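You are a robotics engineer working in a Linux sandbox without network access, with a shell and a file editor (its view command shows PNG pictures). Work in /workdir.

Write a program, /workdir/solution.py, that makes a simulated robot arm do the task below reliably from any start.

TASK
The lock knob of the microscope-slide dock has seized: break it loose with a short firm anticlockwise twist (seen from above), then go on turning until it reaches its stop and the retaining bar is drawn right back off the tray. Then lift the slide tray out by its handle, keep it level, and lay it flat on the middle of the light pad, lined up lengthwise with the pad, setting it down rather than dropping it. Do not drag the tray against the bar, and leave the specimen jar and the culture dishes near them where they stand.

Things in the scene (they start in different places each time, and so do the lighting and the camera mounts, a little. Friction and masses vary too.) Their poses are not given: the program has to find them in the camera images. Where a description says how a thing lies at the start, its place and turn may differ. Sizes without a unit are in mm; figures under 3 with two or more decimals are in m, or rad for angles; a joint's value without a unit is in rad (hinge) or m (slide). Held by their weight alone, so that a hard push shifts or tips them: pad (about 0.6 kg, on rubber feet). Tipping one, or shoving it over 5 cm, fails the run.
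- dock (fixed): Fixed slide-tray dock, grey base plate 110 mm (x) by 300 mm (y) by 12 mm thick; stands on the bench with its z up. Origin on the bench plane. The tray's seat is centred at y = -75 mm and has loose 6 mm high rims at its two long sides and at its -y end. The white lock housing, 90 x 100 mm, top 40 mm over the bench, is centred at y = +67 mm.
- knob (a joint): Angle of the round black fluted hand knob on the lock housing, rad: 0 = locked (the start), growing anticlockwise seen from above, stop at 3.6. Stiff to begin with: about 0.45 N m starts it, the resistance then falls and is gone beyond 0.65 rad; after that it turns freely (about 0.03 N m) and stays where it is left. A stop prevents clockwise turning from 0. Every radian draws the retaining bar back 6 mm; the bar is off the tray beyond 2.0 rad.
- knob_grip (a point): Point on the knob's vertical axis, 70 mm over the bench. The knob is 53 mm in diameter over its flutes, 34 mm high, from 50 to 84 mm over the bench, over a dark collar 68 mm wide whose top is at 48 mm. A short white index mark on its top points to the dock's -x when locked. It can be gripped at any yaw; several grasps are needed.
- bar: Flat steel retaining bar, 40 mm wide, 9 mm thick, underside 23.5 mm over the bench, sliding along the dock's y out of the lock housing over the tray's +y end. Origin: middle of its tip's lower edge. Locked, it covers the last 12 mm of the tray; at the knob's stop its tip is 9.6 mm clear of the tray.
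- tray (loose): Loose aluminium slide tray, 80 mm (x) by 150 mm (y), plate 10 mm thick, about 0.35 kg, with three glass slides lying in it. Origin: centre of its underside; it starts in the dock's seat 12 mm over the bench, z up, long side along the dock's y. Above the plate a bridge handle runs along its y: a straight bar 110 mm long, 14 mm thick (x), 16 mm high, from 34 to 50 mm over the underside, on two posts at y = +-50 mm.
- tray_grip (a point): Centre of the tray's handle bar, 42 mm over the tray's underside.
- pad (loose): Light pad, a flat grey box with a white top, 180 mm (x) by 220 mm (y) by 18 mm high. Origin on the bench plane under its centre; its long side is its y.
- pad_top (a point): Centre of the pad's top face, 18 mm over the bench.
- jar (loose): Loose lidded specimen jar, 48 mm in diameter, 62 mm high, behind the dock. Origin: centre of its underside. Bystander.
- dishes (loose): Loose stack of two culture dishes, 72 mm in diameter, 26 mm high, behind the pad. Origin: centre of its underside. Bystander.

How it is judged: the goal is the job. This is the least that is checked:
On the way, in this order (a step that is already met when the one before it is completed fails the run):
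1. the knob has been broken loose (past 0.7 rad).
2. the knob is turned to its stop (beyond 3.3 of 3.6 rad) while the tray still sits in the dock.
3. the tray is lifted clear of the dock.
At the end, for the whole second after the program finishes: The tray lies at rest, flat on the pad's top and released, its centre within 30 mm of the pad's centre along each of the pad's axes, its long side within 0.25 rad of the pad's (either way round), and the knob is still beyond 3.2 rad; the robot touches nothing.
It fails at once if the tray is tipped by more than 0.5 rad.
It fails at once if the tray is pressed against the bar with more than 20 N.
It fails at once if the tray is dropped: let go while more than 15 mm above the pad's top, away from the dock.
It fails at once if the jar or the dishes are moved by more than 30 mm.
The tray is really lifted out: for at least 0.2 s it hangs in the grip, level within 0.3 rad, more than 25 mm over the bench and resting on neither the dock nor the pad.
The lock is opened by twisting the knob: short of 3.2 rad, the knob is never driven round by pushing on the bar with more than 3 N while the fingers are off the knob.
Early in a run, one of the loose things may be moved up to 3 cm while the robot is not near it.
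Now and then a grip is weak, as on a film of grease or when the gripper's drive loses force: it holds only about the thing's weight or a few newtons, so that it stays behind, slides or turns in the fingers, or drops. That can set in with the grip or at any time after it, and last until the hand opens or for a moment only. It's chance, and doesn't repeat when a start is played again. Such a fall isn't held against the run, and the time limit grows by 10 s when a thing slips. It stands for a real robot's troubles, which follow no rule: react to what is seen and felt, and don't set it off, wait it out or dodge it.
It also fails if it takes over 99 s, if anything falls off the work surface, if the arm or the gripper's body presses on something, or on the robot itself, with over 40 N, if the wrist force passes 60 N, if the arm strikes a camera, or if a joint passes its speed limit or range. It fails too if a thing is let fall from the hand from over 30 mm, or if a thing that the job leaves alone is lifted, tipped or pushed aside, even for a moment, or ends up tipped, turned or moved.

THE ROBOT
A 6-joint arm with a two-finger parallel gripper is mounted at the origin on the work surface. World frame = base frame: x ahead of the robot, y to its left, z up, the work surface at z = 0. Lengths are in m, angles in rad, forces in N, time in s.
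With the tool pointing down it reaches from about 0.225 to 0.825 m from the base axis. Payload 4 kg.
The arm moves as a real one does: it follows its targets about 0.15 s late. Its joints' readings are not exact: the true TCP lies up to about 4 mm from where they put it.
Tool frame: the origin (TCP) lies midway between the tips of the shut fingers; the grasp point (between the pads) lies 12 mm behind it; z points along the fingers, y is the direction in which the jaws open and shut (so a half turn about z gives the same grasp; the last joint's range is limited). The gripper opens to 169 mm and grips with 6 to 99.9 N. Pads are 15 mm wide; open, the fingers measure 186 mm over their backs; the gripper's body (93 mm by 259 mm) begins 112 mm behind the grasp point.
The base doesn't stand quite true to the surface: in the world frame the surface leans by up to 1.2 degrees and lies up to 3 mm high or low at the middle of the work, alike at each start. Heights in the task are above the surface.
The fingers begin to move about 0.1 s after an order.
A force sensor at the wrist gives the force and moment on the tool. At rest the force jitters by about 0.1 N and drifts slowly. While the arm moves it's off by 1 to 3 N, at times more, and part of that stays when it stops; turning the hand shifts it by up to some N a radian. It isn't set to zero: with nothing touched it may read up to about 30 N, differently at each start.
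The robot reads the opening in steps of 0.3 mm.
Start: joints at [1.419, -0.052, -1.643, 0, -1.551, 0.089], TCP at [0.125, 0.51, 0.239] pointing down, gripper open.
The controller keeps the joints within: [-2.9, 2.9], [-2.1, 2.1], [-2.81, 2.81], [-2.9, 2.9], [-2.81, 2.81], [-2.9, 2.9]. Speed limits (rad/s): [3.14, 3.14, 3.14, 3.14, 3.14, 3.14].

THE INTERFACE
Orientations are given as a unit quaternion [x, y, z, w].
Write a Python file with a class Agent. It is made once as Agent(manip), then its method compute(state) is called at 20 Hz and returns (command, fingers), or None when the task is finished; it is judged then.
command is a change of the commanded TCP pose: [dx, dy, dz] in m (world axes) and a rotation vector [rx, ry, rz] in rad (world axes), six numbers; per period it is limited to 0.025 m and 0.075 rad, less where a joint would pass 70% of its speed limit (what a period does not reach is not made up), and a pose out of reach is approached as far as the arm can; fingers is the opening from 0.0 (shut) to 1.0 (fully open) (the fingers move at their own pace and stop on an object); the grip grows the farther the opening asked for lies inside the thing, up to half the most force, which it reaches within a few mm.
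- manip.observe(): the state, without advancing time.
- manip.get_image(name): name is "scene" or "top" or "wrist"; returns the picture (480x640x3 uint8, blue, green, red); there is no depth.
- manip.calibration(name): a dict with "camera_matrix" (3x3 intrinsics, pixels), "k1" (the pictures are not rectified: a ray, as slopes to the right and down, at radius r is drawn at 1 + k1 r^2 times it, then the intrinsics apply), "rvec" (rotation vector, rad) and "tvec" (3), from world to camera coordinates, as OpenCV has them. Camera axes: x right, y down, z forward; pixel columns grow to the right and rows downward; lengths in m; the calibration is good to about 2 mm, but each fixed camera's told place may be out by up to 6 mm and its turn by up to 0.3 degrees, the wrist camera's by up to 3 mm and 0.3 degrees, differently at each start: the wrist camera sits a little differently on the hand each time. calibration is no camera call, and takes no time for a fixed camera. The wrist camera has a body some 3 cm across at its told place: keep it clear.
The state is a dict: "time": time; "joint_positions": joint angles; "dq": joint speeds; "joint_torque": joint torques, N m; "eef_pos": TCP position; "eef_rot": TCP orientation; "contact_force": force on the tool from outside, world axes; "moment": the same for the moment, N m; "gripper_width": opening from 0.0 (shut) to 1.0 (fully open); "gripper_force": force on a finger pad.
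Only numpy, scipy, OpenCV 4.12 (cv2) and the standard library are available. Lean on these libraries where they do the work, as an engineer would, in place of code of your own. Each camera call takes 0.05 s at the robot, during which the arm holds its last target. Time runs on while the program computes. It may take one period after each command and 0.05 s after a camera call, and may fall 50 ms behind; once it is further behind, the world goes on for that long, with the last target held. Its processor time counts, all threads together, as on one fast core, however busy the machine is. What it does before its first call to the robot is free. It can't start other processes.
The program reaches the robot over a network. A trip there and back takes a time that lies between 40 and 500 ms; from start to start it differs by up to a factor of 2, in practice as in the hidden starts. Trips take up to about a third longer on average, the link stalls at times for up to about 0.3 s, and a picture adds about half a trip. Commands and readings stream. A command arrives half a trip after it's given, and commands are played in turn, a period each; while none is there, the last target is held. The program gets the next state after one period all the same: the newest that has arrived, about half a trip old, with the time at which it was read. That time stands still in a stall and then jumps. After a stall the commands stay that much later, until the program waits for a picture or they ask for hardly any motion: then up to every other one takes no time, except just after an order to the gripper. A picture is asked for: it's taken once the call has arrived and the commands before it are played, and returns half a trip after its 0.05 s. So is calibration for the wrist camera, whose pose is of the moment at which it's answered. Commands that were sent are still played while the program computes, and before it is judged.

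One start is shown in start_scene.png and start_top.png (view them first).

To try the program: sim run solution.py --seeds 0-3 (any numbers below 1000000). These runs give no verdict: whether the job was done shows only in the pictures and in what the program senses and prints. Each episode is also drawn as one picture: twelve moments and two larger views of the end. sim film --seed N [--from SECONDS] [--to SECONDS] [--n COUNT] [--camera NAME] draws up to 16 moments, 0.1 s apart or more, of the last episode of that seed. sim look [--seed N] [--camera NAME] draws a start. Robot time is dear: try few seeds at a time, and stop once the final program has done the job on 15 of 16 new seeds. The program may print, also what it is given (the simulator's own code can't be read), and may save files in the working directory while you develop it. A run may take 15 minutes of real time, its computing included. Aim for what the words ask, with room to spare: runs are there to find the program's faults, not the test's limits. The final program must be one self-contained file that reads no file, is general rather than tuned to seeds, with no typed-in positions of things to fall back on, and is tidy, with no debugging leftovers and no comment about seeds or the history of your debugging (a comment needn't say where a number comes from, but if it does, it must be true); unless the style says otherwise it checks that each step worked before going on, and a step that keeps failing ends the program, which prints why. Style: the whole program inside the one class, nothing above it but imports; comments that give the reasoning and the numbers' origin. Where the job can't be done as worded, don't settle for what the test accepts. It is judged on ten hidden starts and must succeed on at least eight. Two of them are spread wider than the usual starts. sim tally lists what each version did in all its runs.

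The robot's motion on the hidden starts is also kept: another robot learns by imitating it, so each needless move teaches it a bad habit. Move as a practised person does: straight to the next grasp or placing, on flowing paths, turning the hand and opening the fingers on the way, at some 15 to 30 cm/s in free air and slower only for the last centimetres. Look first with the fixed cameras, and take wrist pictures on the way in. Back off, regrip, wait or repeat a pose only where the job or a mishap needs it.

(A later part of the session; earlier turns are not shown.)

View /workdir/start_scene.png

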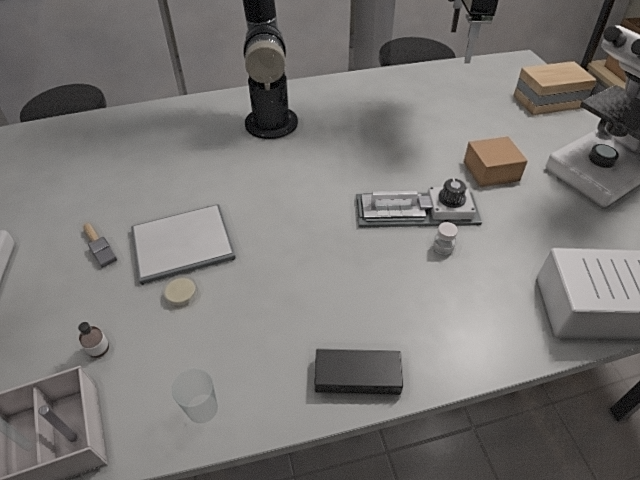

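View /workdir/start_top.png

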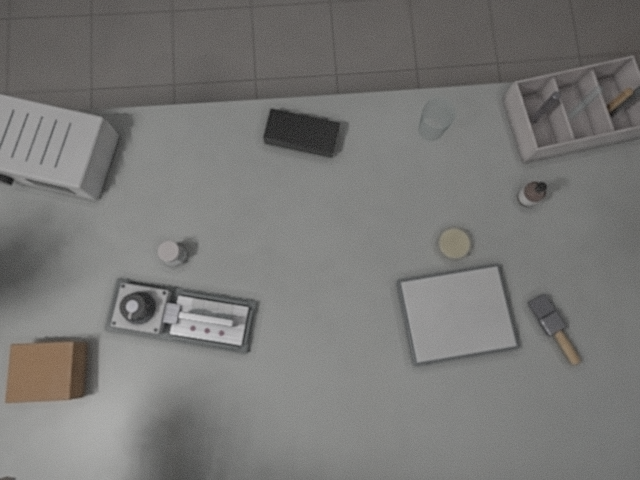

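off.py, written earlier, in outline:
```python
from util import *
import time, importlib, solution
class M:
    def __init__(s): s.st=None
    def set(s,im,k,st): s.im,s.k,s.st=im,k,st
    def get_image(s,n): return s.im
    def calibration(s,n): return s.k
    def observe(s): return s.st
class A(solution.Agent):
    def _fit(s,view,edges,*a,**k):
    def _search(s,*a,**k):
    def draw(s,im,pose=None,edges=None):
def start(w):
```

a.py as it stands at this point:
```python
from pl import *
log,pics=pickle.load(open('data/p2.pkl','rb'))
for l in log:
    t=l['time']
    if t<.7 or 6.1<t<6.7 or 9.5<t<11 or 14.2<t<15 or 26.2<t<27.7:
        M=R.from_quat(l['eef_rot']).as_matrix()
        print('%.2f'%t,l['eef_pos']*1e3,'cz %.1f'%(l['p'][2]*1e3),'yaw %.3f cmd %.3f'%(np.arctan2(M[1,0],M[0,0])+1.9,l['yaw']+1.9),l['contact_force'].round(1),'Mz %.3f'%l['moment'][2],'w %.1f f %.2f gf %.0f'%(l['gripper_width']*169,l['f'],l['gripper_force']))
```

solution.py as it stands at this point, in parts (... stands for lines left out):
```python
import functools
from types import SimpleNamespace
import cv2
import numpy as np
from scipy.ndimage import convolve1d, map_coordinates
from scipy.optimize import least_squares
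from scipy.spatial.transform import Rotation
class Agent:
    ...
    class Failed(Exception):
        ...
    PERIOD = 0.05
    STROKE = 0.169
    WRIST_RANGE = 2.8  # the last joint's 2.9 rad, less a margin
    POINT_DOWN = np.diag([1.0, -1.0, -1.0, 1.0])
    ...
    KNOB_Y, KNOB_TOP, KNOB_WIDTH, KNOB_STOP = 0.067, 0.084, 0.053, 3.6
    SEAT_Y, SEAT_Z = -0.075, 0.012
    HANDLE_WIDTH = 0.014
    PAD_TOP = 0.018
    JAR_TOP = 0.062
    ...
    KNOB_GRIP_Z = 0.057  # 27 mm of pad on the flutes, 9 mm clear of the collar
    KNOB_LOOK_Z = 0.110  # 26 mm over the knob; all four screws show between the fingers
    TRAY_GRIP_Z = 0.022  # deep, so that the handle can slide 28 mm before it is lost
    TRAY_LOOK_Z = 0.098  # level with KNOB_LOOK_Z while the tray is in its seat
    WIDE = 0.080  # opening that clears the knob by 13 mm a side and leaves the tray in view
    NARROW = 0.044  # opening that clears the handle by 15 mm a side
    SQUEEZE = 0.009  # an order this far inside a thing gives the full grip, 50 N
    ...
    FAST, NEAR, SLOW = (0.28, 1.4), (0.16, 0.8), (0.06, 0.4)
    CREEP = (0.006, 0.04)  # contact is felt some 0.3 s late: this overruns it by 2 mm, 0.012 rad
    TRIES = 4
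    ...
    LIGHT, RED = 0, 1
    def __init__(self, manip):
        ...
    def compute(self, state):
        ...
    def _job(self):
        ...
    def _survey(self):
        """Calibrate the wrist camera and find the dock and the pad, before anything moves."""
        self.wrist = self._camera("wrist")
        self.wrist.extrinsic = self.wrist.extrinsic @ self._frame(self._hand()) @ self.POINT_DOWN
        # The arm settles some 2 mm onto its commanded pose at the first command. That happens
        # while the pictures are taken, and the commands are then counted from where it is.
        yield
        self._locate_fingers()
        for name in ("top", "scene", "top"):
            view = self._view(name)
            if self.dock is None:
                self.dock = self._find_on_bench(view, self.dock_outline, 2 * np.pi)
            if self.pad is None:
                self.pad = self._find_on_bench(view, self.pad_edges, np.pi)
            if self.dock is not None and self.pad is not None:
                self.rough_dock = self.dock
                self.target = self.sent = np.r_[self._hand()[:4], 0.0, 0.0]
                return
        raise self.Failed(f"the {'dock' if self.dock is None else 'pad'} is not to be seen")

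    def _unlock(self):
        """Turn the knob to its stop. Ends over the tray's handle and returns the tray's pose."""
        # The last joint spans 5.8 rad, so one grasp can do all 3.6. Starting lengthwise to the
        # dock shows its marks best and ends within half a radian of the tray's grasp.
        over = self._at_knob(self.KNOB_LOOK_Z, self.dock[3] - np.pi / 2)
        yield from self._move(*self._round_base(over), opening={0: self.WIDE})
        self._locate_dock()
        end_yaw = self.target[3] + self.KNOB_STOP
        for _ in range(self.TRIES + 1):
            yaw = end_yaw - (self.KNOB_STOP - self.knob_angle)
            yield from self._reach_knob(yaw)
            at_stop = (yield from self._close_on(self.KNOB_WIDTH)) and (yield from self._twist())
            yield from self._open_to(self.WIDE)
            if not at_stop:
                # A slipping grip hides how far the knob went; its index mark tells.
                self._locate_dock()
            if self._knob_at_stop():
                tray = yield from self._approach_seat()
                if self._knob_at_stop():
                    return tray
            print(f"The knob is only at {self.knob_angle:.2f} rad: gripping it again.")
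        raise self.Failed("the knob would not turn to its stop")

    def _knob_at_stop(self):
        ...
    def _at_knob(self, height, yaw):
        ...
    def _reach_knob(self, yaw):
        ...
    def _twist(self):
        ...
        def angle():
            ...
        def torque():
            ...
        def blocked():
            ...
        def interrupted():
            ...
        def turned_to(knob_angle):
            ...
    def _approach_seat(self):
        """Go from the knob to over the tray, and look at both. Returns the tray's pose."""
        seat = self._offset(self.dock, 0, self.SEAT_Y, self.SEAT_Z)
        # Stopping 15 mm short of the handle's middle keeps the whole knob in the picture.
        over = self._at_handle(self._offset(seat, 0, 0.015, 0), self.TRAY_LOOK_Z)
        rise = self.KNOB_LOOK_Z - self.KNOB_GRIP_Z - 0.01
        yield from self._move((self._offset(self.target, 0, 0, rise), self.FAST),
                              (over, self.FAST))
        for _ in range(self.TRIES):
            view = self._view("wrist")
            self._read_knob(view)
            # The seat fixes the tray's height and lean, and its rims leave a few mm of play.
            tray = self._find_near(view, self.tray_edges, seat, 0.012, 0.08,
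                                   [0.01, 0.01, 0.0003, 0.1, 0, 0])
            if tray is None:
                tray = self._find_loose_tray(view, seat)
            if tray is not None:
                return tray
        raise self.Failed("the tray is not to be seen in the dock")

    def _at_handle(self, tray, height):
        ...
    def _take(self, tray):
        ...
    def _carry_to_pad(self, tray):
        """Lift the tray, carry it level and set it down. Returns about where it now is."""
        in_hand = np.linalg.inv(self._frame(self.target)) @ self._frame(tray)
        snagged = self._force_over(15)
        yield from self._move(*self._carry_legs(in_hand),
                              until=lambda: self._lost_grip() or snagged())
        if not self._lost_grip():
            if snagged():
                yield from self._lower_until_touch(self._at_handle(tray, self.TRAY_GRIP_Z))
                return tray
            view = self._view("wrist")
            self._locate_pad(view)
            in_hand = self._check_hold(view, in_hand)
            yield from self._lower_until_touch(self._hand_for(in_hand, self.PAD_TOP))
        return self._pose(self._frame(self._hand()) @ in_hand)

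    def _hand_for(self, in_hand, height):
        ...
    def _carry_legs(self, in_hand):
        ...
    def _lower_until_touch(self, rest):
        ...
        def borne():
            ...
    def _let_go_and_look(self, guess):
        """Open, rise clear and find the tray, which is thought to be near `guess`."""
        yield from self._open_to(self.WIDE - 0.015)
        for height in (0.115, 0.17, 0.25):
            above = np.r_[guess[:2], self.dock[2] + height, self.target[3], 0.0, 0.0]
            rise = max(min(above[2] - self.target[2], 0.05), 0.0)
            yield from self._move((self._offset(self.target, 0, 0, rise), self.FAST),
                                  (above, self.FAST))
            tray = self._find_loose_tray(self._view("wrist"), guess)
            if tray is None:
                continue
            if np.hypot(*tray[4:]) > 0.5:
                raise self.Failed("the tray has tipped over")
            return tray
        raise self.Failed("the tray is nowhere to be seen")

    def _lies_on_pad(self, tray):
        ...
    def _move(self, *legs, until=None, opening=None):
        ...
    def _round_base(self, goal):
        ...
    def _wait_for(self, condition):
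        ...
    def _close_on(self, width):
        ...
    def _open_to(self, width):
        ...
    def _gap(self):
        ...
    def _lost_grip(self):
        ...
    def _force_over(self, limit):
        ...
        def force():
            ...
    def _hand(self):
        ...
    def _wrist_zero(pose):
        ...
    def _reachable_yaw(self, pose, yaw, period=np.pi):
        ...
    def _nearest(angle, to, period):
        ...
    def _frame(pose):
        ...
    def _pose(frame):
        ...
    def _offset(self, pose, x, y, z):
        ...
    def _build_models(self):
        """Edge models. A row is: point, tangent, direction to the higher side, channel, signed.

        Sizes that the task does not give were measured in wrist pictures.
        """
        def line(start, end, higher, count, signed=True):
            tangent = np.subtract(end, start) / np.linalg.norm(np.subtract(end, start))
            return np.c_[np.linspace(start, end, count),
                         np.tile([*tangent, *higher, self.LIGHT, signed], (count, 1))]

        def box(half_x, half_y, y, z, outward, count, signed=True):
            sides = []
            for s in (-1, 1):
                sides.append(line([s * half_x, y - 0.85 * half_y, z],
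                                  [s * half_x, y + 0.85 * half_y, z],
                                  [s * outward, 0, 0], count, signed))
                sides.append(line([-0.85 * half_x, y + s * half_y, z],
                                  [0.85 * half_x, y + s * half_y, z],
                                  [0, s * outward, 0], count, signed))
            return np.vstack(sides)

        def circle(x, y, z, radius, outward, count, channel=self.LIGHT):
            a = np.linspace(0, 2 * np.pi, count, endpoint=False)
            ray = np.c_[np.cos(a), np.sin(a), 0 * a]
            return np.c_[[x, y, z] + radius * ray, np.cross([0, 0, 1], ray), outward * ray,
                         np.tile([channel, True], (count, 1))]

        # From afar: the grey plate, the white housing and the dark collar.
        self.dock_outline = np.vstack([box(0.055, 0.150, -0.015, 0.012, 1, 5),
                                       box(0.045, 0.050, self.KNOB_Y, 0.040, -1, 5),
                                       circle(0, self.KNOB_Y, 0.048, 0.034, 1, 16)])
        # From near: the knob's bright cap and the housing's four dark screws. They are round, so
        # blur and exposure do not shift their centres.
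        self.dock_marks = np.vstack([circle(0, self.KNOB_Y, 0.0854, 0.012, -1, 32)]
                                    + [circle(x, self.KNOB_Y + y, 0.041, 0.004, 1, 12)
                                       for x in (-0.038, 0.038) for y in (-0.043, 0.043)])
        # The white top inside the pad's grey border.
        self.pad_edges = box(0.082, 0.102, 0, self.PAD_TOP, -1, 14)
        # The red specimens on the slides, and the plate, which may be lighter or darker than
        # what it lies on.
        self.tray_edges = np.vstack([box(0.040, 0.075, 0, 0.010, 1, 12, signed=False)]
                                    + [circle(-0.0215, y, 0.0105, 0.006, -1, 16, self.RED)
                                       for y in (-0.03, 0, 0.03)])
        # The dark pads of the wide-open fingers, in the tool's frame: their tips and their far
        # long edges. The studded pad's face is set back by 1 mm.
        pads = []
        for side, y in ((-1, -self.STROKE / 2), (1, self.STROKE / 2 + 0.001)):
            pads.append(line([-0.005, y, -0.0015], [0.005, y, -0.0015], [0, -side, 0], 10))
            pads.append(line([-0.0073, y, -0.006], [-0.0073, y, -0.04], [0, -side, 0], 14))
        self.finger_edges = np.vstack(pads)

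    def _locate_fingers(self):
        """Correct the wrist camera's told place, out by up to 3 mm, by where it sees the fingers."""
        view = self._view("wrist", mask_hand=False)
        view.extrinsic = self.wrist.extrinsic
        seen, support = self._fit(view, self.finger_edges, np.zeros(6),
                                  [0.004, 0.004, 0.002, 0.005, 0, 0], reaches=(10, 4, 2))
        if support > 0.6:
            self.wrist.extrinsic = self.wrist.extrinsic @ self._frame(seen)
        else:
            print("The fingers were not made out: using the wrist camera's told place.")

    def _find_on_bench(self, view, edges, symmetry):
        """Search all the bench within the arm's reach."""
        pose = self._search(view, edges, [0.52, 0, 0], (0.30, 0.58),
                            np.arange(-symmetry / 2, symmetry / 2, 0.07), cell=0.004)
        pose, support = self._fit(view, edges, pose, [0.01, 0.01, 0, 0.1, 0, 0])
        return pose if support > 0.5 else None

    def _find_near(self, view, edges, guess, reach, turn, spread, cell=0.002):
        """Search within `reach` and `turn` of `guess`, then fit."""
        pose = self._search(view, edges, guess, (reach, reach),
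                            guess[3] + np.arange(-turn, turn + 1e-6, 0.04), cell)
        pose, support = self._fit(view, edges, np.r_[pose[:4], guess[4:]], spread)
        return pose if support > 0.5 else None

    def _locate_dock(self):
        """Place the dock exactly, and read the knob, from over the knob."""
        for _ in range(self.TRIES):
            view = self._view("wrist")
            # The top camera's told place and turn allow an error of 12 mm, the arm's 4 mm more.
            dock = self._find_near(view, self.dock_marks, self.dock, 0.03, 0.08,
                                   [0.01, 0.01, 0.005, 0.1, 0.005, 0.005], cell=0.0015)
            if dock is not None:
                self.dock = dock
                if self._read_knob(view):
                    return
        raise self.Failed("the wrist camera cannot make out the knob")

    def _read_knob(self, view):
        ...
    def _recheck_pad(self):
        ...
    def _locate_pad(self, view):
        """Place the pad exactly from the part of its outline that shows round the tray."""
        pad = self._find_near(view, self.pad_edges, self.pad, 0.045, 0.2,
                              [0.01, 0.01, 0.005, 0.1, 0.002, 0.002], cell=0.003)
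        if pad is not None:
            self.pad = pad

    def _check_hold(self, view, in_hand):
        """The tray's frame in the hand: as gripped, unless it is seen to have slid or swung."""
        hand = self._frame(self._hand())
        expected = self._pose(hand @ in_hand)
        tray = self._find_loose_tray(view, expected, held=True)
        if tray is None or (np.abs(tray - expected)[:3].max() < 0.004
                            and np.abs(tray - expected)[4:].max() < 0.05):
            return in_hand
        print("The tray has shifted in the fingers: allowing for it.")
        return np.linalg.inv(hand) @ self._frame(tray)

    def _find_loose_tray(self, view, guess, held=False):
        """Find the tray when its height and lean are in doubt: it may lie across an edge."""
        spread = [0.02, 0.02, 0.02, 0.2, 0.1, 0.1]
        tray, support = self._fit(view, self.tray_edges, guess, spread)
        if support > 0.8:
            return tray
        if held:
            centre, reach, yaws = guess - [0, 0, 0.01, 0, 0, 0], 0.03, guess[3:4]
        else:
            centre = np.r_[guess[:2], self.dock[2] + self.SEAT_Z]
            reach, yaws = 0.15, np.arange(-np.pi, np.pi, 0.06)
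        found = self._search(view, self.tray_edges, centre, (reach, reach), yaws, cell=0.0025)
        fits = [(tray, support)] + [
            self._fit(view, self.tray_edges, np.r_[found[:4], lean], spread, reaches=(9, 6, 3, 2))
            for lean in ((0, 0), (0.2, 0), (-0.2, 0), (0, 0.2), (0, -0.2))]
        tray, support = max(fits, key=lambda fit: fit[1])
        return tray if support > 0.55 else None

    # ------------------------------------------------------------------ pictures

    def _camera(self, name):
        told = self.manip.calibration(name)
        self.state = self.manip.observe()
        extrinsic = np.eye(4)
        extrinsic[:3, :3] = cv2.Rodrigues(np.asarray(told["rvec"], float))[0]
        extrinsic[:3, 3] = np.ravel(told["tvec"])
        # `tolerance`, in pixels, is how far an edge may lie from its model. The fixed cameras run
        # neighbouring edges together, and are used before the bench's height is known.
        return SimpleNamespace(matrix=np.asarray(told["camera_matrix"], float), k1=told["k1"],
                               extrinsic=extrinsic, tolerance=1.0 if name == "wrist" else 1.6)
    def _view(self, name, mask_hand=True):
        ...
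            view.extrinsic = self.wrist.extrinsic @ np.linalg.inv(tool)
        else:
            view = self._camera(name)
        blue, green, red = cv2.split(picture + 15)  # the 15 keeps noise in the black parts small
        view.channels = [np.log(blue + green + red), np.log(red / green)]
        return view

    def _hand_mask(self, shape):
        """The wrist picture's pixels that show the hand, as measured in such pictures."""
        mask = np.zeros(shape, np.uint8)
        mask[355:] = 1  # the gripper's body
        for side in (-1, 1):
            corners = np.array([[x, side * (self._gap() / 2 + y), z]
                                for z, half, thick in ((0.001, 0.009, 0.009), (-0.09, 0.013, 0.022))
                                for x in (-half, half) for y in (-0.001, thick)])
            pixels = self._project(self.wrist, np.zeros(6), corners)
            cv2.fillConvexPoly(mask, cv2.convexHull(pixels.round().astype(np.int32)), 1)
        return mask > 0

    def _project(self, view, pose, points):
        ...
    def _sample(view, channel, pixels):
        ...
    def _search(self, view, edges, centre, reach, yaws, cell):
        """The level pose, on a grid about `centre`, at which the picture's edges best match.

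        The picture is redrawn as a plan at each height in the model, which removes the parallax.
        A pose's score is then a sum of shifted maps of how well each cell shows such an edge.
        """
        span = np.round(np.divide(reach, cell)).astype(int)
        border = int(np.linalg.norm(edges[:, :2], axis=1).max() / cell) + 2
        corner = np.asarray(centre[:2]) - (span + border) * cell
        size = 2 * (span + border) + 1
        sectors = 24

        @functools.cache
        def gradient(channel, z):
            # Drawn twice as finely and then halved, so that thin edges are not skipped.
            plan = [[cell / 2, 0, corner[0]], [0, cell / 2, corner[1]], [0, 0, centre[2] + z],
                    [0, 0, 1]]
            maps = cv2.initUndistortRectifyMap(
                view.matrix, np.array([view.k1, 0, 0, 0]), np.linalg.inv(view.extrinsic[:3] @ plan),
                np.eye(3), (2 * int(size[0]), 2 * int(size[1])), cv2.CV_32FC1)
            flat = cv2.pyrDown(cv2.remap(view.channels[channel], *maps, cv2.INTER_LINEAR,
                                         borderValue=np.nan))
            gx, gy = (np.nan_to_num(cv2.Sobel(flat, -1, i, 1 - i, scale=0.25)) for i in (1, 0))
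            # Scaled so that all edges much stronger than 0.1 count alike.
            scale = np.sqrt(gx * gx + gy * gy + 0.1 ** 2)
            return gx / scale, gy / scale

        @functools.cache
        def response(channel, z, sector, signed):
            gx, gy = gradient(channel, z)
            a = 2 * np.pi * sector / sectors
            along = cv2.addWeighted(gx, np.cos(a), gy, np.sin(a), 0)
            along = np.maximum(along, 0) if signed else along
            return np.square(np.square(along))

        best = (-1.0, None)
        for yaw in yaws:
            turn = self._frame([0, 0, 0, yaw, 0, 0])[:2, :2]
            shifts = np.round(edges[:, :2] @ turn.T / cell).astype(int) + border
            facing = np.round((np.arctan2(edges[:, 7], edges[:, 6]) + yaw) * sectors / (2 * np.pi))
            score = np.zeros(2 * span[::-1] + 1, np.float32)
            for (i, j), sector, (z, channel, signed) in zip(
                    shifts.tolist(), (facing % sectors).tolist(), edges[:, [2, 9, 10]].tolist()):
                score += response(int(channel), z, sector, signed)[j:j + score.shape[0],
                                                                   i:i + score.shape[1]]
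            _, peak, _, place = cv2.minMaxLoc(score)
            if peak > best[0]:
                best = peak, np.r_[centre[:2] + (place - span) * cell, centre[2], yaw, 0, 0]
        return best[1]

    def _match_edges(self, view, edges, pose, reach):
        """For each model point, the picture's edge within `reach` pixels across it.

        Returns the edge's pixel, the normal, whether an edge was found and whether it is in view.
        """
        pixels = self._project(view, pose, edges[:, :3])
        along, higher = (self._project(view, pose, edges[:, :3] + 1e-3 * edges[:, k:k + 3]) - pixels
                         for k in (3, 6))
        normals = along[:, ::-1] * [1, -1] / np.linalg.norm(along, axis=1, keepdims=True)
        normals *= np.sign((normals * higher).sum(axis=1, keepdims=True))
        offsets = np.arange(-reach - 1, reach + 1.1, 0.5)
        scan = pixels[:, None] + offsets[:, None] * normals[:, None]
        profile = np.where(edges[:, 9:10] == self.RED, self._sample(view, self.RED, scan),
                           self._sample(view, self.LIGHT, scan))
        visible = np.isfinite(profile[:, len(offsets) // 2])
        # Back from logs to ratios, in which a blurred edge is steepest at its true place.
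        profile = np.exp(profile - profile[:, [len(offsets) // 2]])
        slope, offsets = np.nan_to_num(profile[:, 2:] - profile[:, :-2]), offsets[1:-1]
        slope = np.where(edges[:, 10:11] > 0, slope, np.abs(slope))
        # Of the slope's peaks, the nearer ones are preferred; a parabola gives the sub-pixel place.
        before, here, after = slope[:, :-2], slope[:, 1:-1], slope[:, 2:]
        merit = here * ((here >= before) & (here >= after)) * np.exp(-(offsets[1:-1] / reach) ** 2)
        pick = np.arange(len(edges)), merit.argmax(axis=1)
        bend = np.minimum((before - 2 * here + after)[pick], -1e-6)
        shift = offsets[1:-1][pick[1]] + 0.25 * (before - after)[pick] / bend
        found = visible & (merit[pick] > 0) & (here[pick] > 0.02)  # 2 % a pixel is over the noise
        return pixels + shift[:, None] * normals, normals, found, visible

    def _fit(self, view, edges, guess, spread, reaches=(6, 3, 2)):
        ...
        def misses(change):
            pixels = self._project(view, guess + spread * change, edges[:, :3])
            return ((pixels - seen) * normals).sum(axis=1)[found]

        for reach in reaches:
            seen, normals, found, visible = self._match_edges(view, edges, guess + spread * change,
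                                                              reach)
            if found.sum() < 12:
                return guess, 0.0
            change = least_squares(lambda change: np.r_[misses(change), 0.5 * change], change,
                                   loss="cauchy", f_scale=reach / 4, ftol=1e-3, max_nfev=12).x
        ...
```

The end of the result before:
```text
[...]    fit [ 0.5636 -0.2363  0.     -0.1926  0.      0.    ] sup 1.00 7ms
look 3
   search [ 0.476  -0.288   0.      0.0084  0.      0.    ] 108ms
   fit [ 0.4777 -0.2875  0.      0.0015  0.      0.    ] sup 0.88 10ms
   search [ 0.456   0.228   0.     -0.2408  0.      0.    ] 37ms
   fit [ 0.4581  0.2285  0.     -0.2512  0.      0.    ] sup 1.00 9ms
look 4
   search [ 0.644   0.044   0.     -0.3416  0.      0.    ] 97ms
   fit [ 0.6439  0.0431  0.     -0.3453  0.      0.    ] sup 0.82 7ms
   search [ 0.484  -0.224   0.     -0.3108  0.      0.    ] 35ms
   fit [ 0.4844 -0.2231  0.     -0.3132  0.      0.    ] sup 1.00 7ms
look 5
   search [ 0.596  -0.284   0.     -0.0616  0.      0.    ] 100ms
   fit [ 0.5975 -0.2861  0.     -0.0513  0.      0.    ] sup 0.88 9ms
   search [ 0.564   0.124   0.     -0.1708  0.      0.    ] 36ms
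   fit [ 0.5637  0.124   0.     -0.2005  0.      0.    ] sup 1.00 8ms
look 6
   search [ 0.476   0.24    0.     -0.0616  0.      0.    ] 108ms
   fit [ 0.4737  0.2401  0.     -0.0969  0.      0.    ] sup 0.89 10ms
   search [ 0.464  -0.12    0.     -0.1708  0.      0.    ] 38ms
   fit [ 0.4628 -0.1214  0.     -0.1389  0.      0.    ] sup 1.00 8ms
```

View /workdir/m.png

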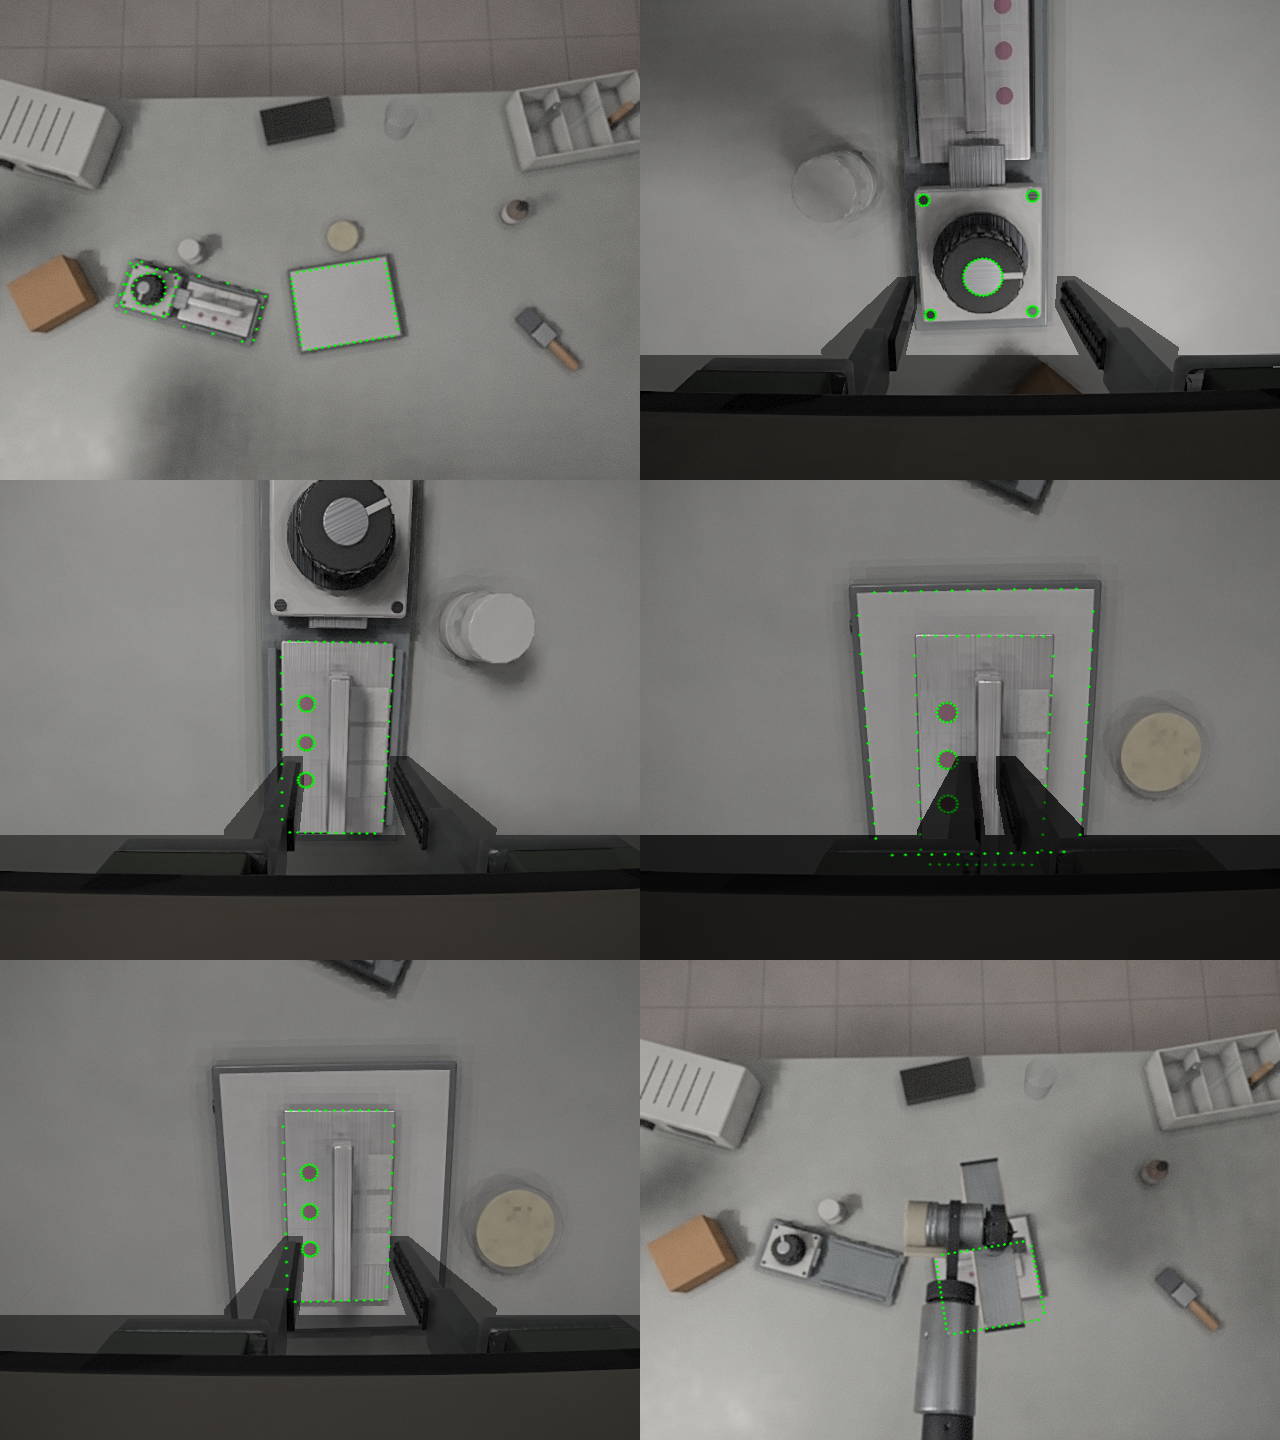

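```bash
cd /workdir; cat > a.py <<'E'
from off import *
log,P=pickle.load(open('data/p2.pkl','rb'))
for l in log:
    if 4.3<l['time']<5.7 or 23.9<l['time']<24.7: print('%.2f'%l['time'],(l['eef_pos']-[.0021,-.0002,.0013])*1e3,l['p']*1e3)
I=[cv2.resize(P[i]['im'][140:360,260:440],None,fx=4,fy=4,interpolation=cv2.INTER_CUBIC) for i in (7,9)]
grid(I)
E
python3 a.py
```

View /workdir/m.png

```text
4.46 [495.8662 320.7785 112.9866] [496.     320.8    111.0209]
4.51 [495.9163 320.8029 113.0076] [496.     320.8    108.6182]
4.56 [495.9263 320.8179 112.9897] [496.     320.8    105.3848]
4.60 [495.9618 320.817  113.0093] [496.     320.8    101.4448]
4.66 [496.0243 320.8638 112.9339] [496.     320.8     96.9498]
4.71 [496.172  320.9715 112.7396] [496.     320.8     92.0723]
4.75 [496.3604 321.0977 112.4507] [496.  320.8  87. ]
4.81 [496.7186 321.3598 111.2798] [496.     320.8     81.9277]
4.86 [497.0845 321.6156 108.7717] [496.     320.8     77.0502]
4.90 [497.2332 321.7196 105.839 ] [496.     320.8     72.5552]
4.96 [497.0978 321.6208 100.86  ] [496.     320.8     68.6152]
5.01 [496.8436 321.3984  96.027 ] [496.     320.8     65.3818]
5.06 [496.5687 321.1954  91.0162] [496.     320.8     62.9791]
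5.10 [496.3789 321.0368  86.9463] [496.     320.8     61.4996]
5.16 [496.1977 320.8914  81.3892] [496.  320.8  61. ]
5.21 [496.0638 320.8846  76.8107] [496.  320.8  61. ]
5.26 [495.9533 320.8023  72.555 ] [496.  320.8  61. ]
5.31 [495.8918 320.7608  68.9003] [496.  320.8  61. ]
5.36 [495.8473 320.7314  65.9383] [496.  320.8  61. ]
5.41 [495.8293 320.7022  63.8031] [496.  320.8  61. ]
5.46 [495.8338 320.6952  62.4686] [496.  320.8  61. ]
5.51 [495.9185 320.7563  61.7852] [496.  320.8  61. ]
5.56 [495.999  320.822   61.4943] [496.  320.8  61. ]
5.60 [496.0429 320.8698  61.3687] [496.  320.8  61. ]
23.96 [461.004  -19.8721 103.9453] [461.3271 -69.4363 102.0319]
24.00 [460.409  -28.0873 103.4759] [461.4023 -73.0732 102.018 ]
24.05 [459.7266 -37.6464 102.9201] [461.4564 -75.6921 102.008 ]
24.10 [459.4361 -45.7774 102.661 ] [461.4891 -77.272  102.002 ]
24.16 [459.3133 -54.2935 102.6063] [461.5 -77.8 102. ]
24.21 [459.2485 -60.624  102.6077] [461.5 -77.8 102. ]
24.26 [459.1945 -66.0686 102.5996] [461.5 -77.8 102. ]
24.31 [459.1265 -70.559  102.5677] [461.5 -77.8 102. ]
24.36 [459.1325 -74.0485 102.573 ] [461.5 -77.8 102. ]
24.40 [459.3911 -76.0011 102.5064] [461.5 -77.8 102. ]
24.46 [459.9334 -77.4687 102.4764] [461.5 -77.8 102. ]
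24.51 [460.264  -77.9683 102.3742] [461.5    -77.8    101.4359]
```

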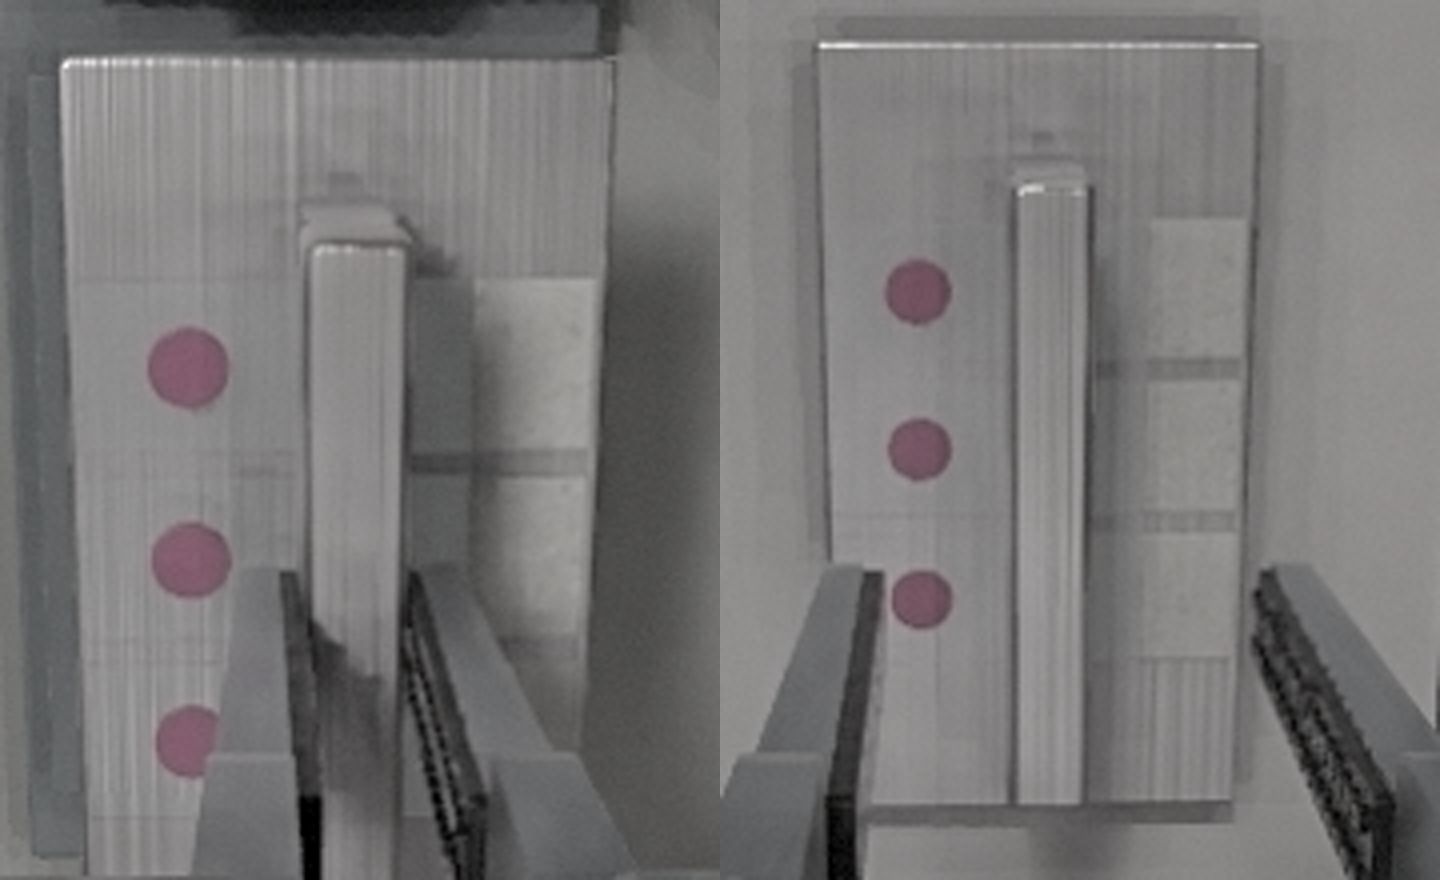

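```bash
cd /workdir; cat > ed.py <<'E'
class Ed:
    def __enter__(s): s.s=open('solution.py').read(); return s.rep
    def rep(s,a,b,n=1):
        assert s.s.count(a)==n,(a,s.s.count(a)); s.s=s.s.replace(a,b)
    def __exit__(s,t,*a):
        if t is None: open('solution.py','w').write(s.s)
E
python3 - <<'E'
from ed import Ed
with Ed() as rep:
    rep("higher side, channel, signed.","higher side, channel.")
    rep("def line(start, end, higher, count, signed=True):","def line(start, end, higher, count):")
    rep("*higher, self.LIGHT, signed]","*higher, self.LIGHT]")
    rep("outward, count, signed=True):","outward, count):")
    rep("count, signed))","count))",2)
    rep("np.tile([channel, True], (count, 1))]","np.full(count, channel)]")
    rep("box(0.082, 0.102, 0,","box(0.0825, 0.1025, 0,")
    rep('''        # The red specimens on the slides, and the plate, which may be lighter or darker than
        # what it lies on.
        self.tray_edges = np.vstack([box(0.040, 0.075, 0, 0.010, 1, 12, signed=False)]
''','''        # The plate and the handle, each inside its darker bevel, and the slides' red specimens.
        self.tray_edges = np.vstack([box(0.0394, 0.0745, 0, 0.010, -1, 12)]
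                                    + [line([x, -0.05, 0.05], [x, 0.05, 0.05], [-np.sign(x), 0, 0], 12)
                                       for x in (-0.0062, 0.0062)]
''')
    rep("def response(channel, z, sector, signed):","def response(channel, z, sector):")
    rep('''            along = cv2.addWeighted(gx, np.cos(a), gy, np.sin(a), 0)
            along = np.maximum(along, 0) if signed else along
''','''            along = np.maximum(cv2.addWeighted(gx, np.cos(a), gy, np.sin(a), 0), 0)
''')
    rep('''            for (i, j), sector, (z, channel, signed) in zip(
                    shifts.tolist(), (facing % sectors).tolist(), edges[:, [2, 9, 10]].tolist()):
                score += response(int(channel), z, sector, signed)[j:j + score.shape[0],
                                                                   i:i + score.shape[1]]
''','''            rows, columns = score.shape
            for (i, j), sector, (z, channel) in zip(shifts.tolist(), (facing % sectors).tolist(),
                                                    edges[:, [2, 9]].tolist()):
                score += response(int(channel), z, sector)[j:j + rows, i:i + columns]
''')
    rep("        slope = np.where(edges[:, 10:11] > 0, slope, np.abs(slope))\n","")
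    rep('''            corners = np.array([[x, side * (self._gap() / 2 + y), z]
                                for z, half, thick in ((0.001, 0.009, 0.009), (-0.09, 0.013, 0.022))
                                for x in (-half, half) for y in (-0.001, thick)])
            pixels = self._project(self.wrist, np.zeros(6), corners)
            cv2.fillConvexPoly(mask, cv2.convexHull(pixels.round().astype(np.int32)), 1)
''','''            # Each finger is a thin blade on a thicker root: half width, thickness, extent in z.
            for half, thick, extent in ((0.008, 0.009, (0, -0.075)), (0.010, 0.016, (-0.07, -0.1))):
                corners = np.array([[x, side * (self._gap() / 2 + y), z]
                                    for x in (-half, half) for y in (0, thick) for z in extent])
                pixels = self._project(self.wrist, np.zeros(6), corners)
                cv2.fillConvexPoly(mask, cv2.convexHull(pixels.round().astype(np.int32)), 1)
''')
    rep('else 1.6)','else 2.0)')
    rep('f_scale=reach / 4, ftol=1e-3, max_nfev=12).x','f_scale=view.tolerance * reach / 4,\n                                   ftol=1e-3, max_nfev=12).x')
    rep('''        return pose if support > 0.5 else None

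    def _find_near''','''        return pose if support > 0.55 else None

    def _find_near''')
    rep('''        return pose if support > 0.5 else None

    def _locate_dock''','''        return pose if support > 0.65 else None

    def _locate_dock''')
    # settle before wrist pictures
    rep('''        self._locate_dock()
        end_yaw''','''        yield from self._locate_dock()
        end_yaw''')
    rep('''tells.
                self._locate_dock()''','''tells.
                yield from self._locate_dock()''')
    rep('view = self._view("wrist")\n','view = yield from self._look()\n',3)
    rep('self._find_loose_tray(self._view("wrist"), guess)','self._find_loose_tray((yield from self._look()), guess)')
    rep('''    def _hand_mask(self''','''    def _look(self):
        """A wrist picture, once the arm has all but arrived."""
        # The picture follows the reading by a trip, in which the last 5 mm shrink to under 1.
        def arrived():
            error = self._hand() - self.target
            return np.linalg.norm(error[:3]) < 0.005 and abs(error[3]) < 0.03

        if not (yield from self._wait_for(arrived)):
            # The controller has cut some command short: count on from where the arm is.
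            self.target = self.sent = self._hand()
        return self._view("wrist")

    def _hand_mask(self''')
    a=rep.__self__.s; i=a.index("    def _check_hold"); j=a.index("    # ------------------------------------------------------------------ pictures")
    rep(a[i:j],'''    def _check_hold(self, view, in_hand):
        """The tray's frame in the hand: as gripped, unless it is seen to have slid or swung."""
        hand = self._frame(self._hand())
        expected = self._pose(hand @ in_hand)
        tray, support = self._fit_tray(view, [expected])
        if support < 0.8:
            # Between the pads it can only slide down or swing about the jaws' axis.
            pivot = self._frame([0, 0, 0.042, 0, 0, 0])
            tray, support = self._fit_tray(view, [
                self._pose(self._frame(expected) @ pivot @ self._frame([0, 0, -slide, 0, swing, 0])
                           @ np.linalg.inv(pivot))
                for slide in (0.002, 0.012, 0.022) for swing in (0, -0.15, 0.15)])
        shift = np.abs(tray - expected)
        if support < 0.6 or (shift[:3].max() < 0.004 and shift[4:].max() < 0.05):
            return in_hand
        print("The tray has shifted in the fingers: allowing for it.")
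        return np.linalg.inv(hand) @ self._frame(tray)

    def _find_loose_tray(self, view, guess):
        """Find the tray near `guess`, though it may have fallen and lie across an edge."""
        tray, support = self._fit_tray(view, [guess])
        if support < 0.8:
            # A short fall does not turn it by more than a radian.
            found = self._search(view, self.tray_edges, np.r_[guess[:2], self.dock[2] + self.SEAT_Z],
                                 (0.15, 0.15), guess[3] + np.arange(-1.2, 1.2, 0.05), cell=0.002)
            leans = [(0, 0)] + [(size * np.cos(a), size * np.sin(a)) for size in (0.15, 0.3)
                                for a in found[3] + np.arange(4) * np.pi / 2]
            tray, support = self._fit_tray(view, [tray] + [np.r_[found[:4], lean] for lean in leans])
        return tray if support > 0.55 else None

    def _fit_tray(self, view, guesses):
        """The best of the tray's fits from several guesses, with all of its pose free."""
        return max((self._fit(view, self.tray_edges, guess, [0.02, 0.02, 0.02, 0.2, 0.1, 0.1],
                              reaches=(8, 4, 2, 2)) for guess in guesses), key=lambda fit: fit[1])

''')
E
cat > wrap.txt <<'E'


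import pickle as _pk, time as _tm
_Base = Agent
class _M:
    def __init__(s, m): s.m = m; s.pics = []
    def observe(s): return s.m.observe()
    def calibration(s, n): return s.m.calibration(n)
    def get_image(s, n):
        im = s.m.get_image(n); s.pics.append(dict(c=n, im=im, st=s.m.observe(), fits=[])); return im
class Agent(_Base):
    def __init__(s, m):
        s.log = []; s.mm = _M(m); super().__init__(s.mm); np.set_printoptions(precision=4, suppress=True, linewidth=150)
    def _fit(s, view, edges, *a, **k):
        p, sup = super()._fit(view, edges, *a, **k)
        nm = [n for n in ('dock_outline','dock_marks','pad_edges','tray_edges','finger_edges') if getattr(s, n) is edges][0]
        P = s.mm.pics[-1]; P['fits'].append((nm, p, sup)); P['cam'] = {k: v for k, v in vars(view).items() if k != 'channels'}; P['wrist'] = dict(vars(s.wrist))
        if len(P['fits']) < 4: print('%.2f' % s.state['time'], P['c'], nm, p, '%.2f' % sup)
        return p, sup
    def _read_knob(s, v):
        r = super()._read_knob(v); print('   knob', r, round(s.knob_angle, 3)); return r
    def _twist(s):
        y = s.target[3]; r = yield from super()._twist(); print('   twist', r, round(s._hand()[3] - y, 3)); return r
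    def _lower_until_touch(s, rest):
        yield from super()._lower_until_touch(rest); print('   touch dz mm %.1f' % ((s.state['eef_pos'][2] - rest[2]) * 1e3))
    def _lies_on_pad(s, t):
        print('   on pad', s._pose(np.linalg.inv(s._frame(s.pad)) @ s._frame(t))); return super()._lies_on_pad(t)
    def compute(s, st):
        r = super().compute(st)
        s.log.append(dict(st, p=s.target[:3].copy(), yaw=s.target[3], f=s.opening, cmd=None if r is None else r[0]))
        if r is None:
            tag = '%d' % (abs(s.log[0]['contact_force'][0]) * 1e4); print('tag', tag)
            _pk.dump((s.log, s.mm.pics), open('/workdir/data/r_%s.pkl' % tag, 'wb'))
        return r
E
cat solution.py wrap.txt > dbg.py; sim run dbg.py --seeds 1-3
```

```text
seed 1: ran (19.56 s, 0.38 s of it while the program computed)
  peaks (forces smoothed over 0.04 s; joint_speed as a share of its limit): {'wrist_N': 17.92, 'joint_speed': 0.57}
  printed:
    0.32 wrist finger_edges [ 0.     -0.0023  0.0003 -0.0038  0.      0.    ] 1.00
    0.53 top dock_outline [ 0.5544 -0.2599  0.      0.2769  0.      0.    ] 0.93
    0.53 top pad_edges [ 0.565   0.2791  0.     -0.0539  0.      0.    ] 1.00
    4.34 wrist dock_marks [ 0.5591 -0.2666 -0.0042  0.2755  0.0123  0.0041] 0.99
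    4.34 wrist dock_marks [ 0.5591 -0.2666 -0.0042  0.2755  0.0123  0.0041] 0.99
       knob True 0.0
       twist True 3.591
    10.30 wrist dock_marks [ 0.5578 -0.2668 -0.0041  0.273   0.0123  0.0041] 0.98
       knob True 3.6
    10.30 wrist tray_edges [ 0.577  -0.3396  0.0054  0.2756  0.0123  0.0041] 0.74
    11.41 top pad_edges [ 0.565   0.279   0.     -0.0542  0.      0.    ] 1.00
    15.06 wrist pad_edges [ 0.5669  0.2702  0.0041 -0.0483  0.0117  0.0042] 1.00
    15.06 wrist tray_edges [ 0.5712  0.27    0.0755 -0.0607 -0.0136  0.0087] 0.84
       touch dz mm -2.0
    17.98 wrist tray_edges [ 0.5679  0.2693  0.0175 -0.0517  0.0177  0.0052] 0.79
    17.98 wrist tray_edges [ 0.5679  0.2693  0.0175 -0.0517  0.0176  0.0053] 0.79
    17.98 wrist tray_edges [ 0.5679  0.2693  0.0175 -0.0517  0.0176  0.0053] 0.79
       on pad [ 0.001  -0.0009  0.0124  0.003  -0.0058  0.019 ]
    Done: the tray lies on the middle of the pad.
    tag 10928
seed 2: ran (23.03 s, 0.75 s of it while the program computed)
  peaks (forces smoothed over 0.04 s; joint_speed as a share of its limit): {'wrist_N': 20.22, 'joint_speed': 0.56}
  printed:
    0.33 wrist finger_edges [-0.0009  0.0005  0.0011  0.0021  0.      0.    ] 1.00
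    0.53 top dock_outline [ 0.5958  0.2516  0.     -0.2557  0.      0.    ] 0.86
    0.53 top pad_edges [ 0.5478 -0.2378  0.     -0.2721  0.      0.    ] 1.00
    3.66 wrist dock_marks [ 0.5868  0.2491  0.0017 -0.2376  0.0008  0.0142] 0.96
    3.66 wrist dock_marks [ 0.5868  0.2491  0.0017 -0.2376  0.0008  0.0142] 0.96
       knob True 0.0
       twist True 3.586
    9.68 wrist dock_marks [ 0.5838  0.2497  0.0009 -0.2344  0.0008  0.0142] 0.99
       knob True 3.6
    9.68 wrist tray_edges [ 0.5669  0.177   0.0111 -0.2266  0.0008  0.0142] 0.76
    10.80 top pad_edges [ 0.5479 -0.238   0.     -0.2724  0.      0.    ] 1.00
    13.57 wrist pad_edges [ 0.54   -0.2345 -0.0009 -0.2554  0.0132  0.0141] 1.00
    13.57 wrist tray_edges [ 0.541  -0.2421  0.0815 -0.2727 -0.0144  0.0431] 0.71
    13.57 wrist tray_edges [ 0.541  -0.2421  0.0815 -0.2727 -0.0145  0.0432] 0.71
       touch dz mm -2.2
    16.79 wrist tray_edges [ 0.5411 -0.2363  0.0124 -0.2604  0.0169  0.0359] 0.66
    16.79 wrist tray_edges [ 0.5411 -0.2363  0.0124 -0.2603  0.0168  0.0361] 0.66
    16.79 wrist tray_edges [ 0.5411 -0.2363  0.0124 -0.2604  0.0168  0.0359] 0.66
       on pad [ 0.0032 -0.0015  0.0191  0.0016 -0.0313 -0.2342]
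    The tray is not in its place: taking it again.
    18.11 top pad_edges [ 0.548  -0.238   0.     -0.2718  0.      0.    ] 0.79
       touch dz mm 3.9
    21.45 wrist tray_edges [ 0.5343 -0.2349  0.0103 -0.259   0.0001  0.0435] 0.61
    21.45 wrist tray_edges [ 0.5337 -0.2344  0.0128 -0.2629  0.0315  0.0506] 0.70
    21.45 wrist tray_edges [ 0.5416 -0.2062  0.0111 -0.2624  0.0309  0.043 ] 0.58
       on pad [-0.0069  0.0045  0.0111  0.009   0.0198  0.0433]
    Done: the tray lies on the middle of the pad.
    tag 2824
seed 3: ran (25.42 s, 1.02 s of it while the program computed)
  peaks (forces smoothed over 0.04 s; joint_speed as a share of its limit): {'wrist_N': 15.4, 'joint_speed': 0.55}
  printed:
    0.47 wrist finger_edges [ 0.0014 -0.0003 -0.0006 -0.0033  0.      0.    ] 1.00
    0.78 top dock_outline [ 0.465  -0.2713  0.      0.0051  0.      0.    ] 0.89
    0.78 top pad_edges [ 0.4221  0.2532  0.     -0.2046  0.      0.    ] 1.00
    4.77 wrist dock_marks [ 0.464  -0.2649 -0.004   0.0588  0.0128  0.012 ] 0.99
    4.77 wrist dock_marks [ 0.464  -0.2648 -0.004   0.0588  0.0128  0.012 ] 0.99
       knob True 0.0
       twist True 3.599
    11.38 wrist dock_marks [ 0.4637 -0.2657 -0.0037  0.0556  0.0128  0.012 ] 0.98
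       knob True 3.59
    11.38 wrist tray_edges [ 0.4673 -0.3404  0.0074  0.0581  0.0128  0.012 ] 0.56
    11.38 wrist tray_edges [ 0.4674 -0.3402  0.0082  0.0566  0.0226 -0.0098] 0.69
    12.95 top pad_edges [ 0.4221  0.2532  0.     -0.2037  0.      0.    ] 1.00
       touch dz mm 68.9
    15.22 wrist tray_edges [ 0.4625 -0.3353  0.0313  0.0639  0.1673 -0.146 ] 0.24
    15.22 wrist tray_edges [ 0.4617 -0.3329  0.0337  0.065   0.2099 -0.127 ] 0.27
    15.22 wrist tray_edges [ 0.4482 -0.3368  0.01    0.1205 -0.0095  0.1029] 0.71
       on pad [ 0.1469 -0.5785  0.0219  0.3235 -0.0402  0.0845]
    The tray is not in its place: taking it again.
    16.68 top pad_edges [ 0.4221  0.2532  0.     -0.2042  0.      0.    ] 1.00
    20.48 wrist pad_edges [ 0.4175  0.2545  0.0042 -0.1976  0.0124  0.012 ] 1.00
    20.48 wrist tray_edges [ 0.4239  0.2592  0.0755 -0.2049  0.0025  0.0403] 0.74
    20.48 wrist tray_edges [ 0.4239  0.2592  0.0755 -0.2049  0.0024  0.0403] 0.74
       touch dz mm -1.4
    23.80 wrist tray_edges [ 0.4194  0.2547  0.0175 -0.2025  0.0046  0.0402] 0.68
    23.80 wrist tray_edges [ 0.4194  0.2547  0.0175 -0.2025  0.0045  0.0401] 0.68
    23.80 wrist tray_edges [ 0.4239  0.2814  0.0067 -0.1956 -0.0559  0.0605] 0.53
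       on pad [ 0.0016  0.0007  0.0133 -0.0051 -0.0133  0.026 ]
    Done: the tray lies on the middle of the pad.
    tag 34365
seed 1 drawn, picture: /workdir/pics/film_7_1.png
seed 2 drawn, picture: /workdir/pics/film_7_2.png
seed 3 drawn, picture: /workdir/pics/film_7_3.png
3 run
```

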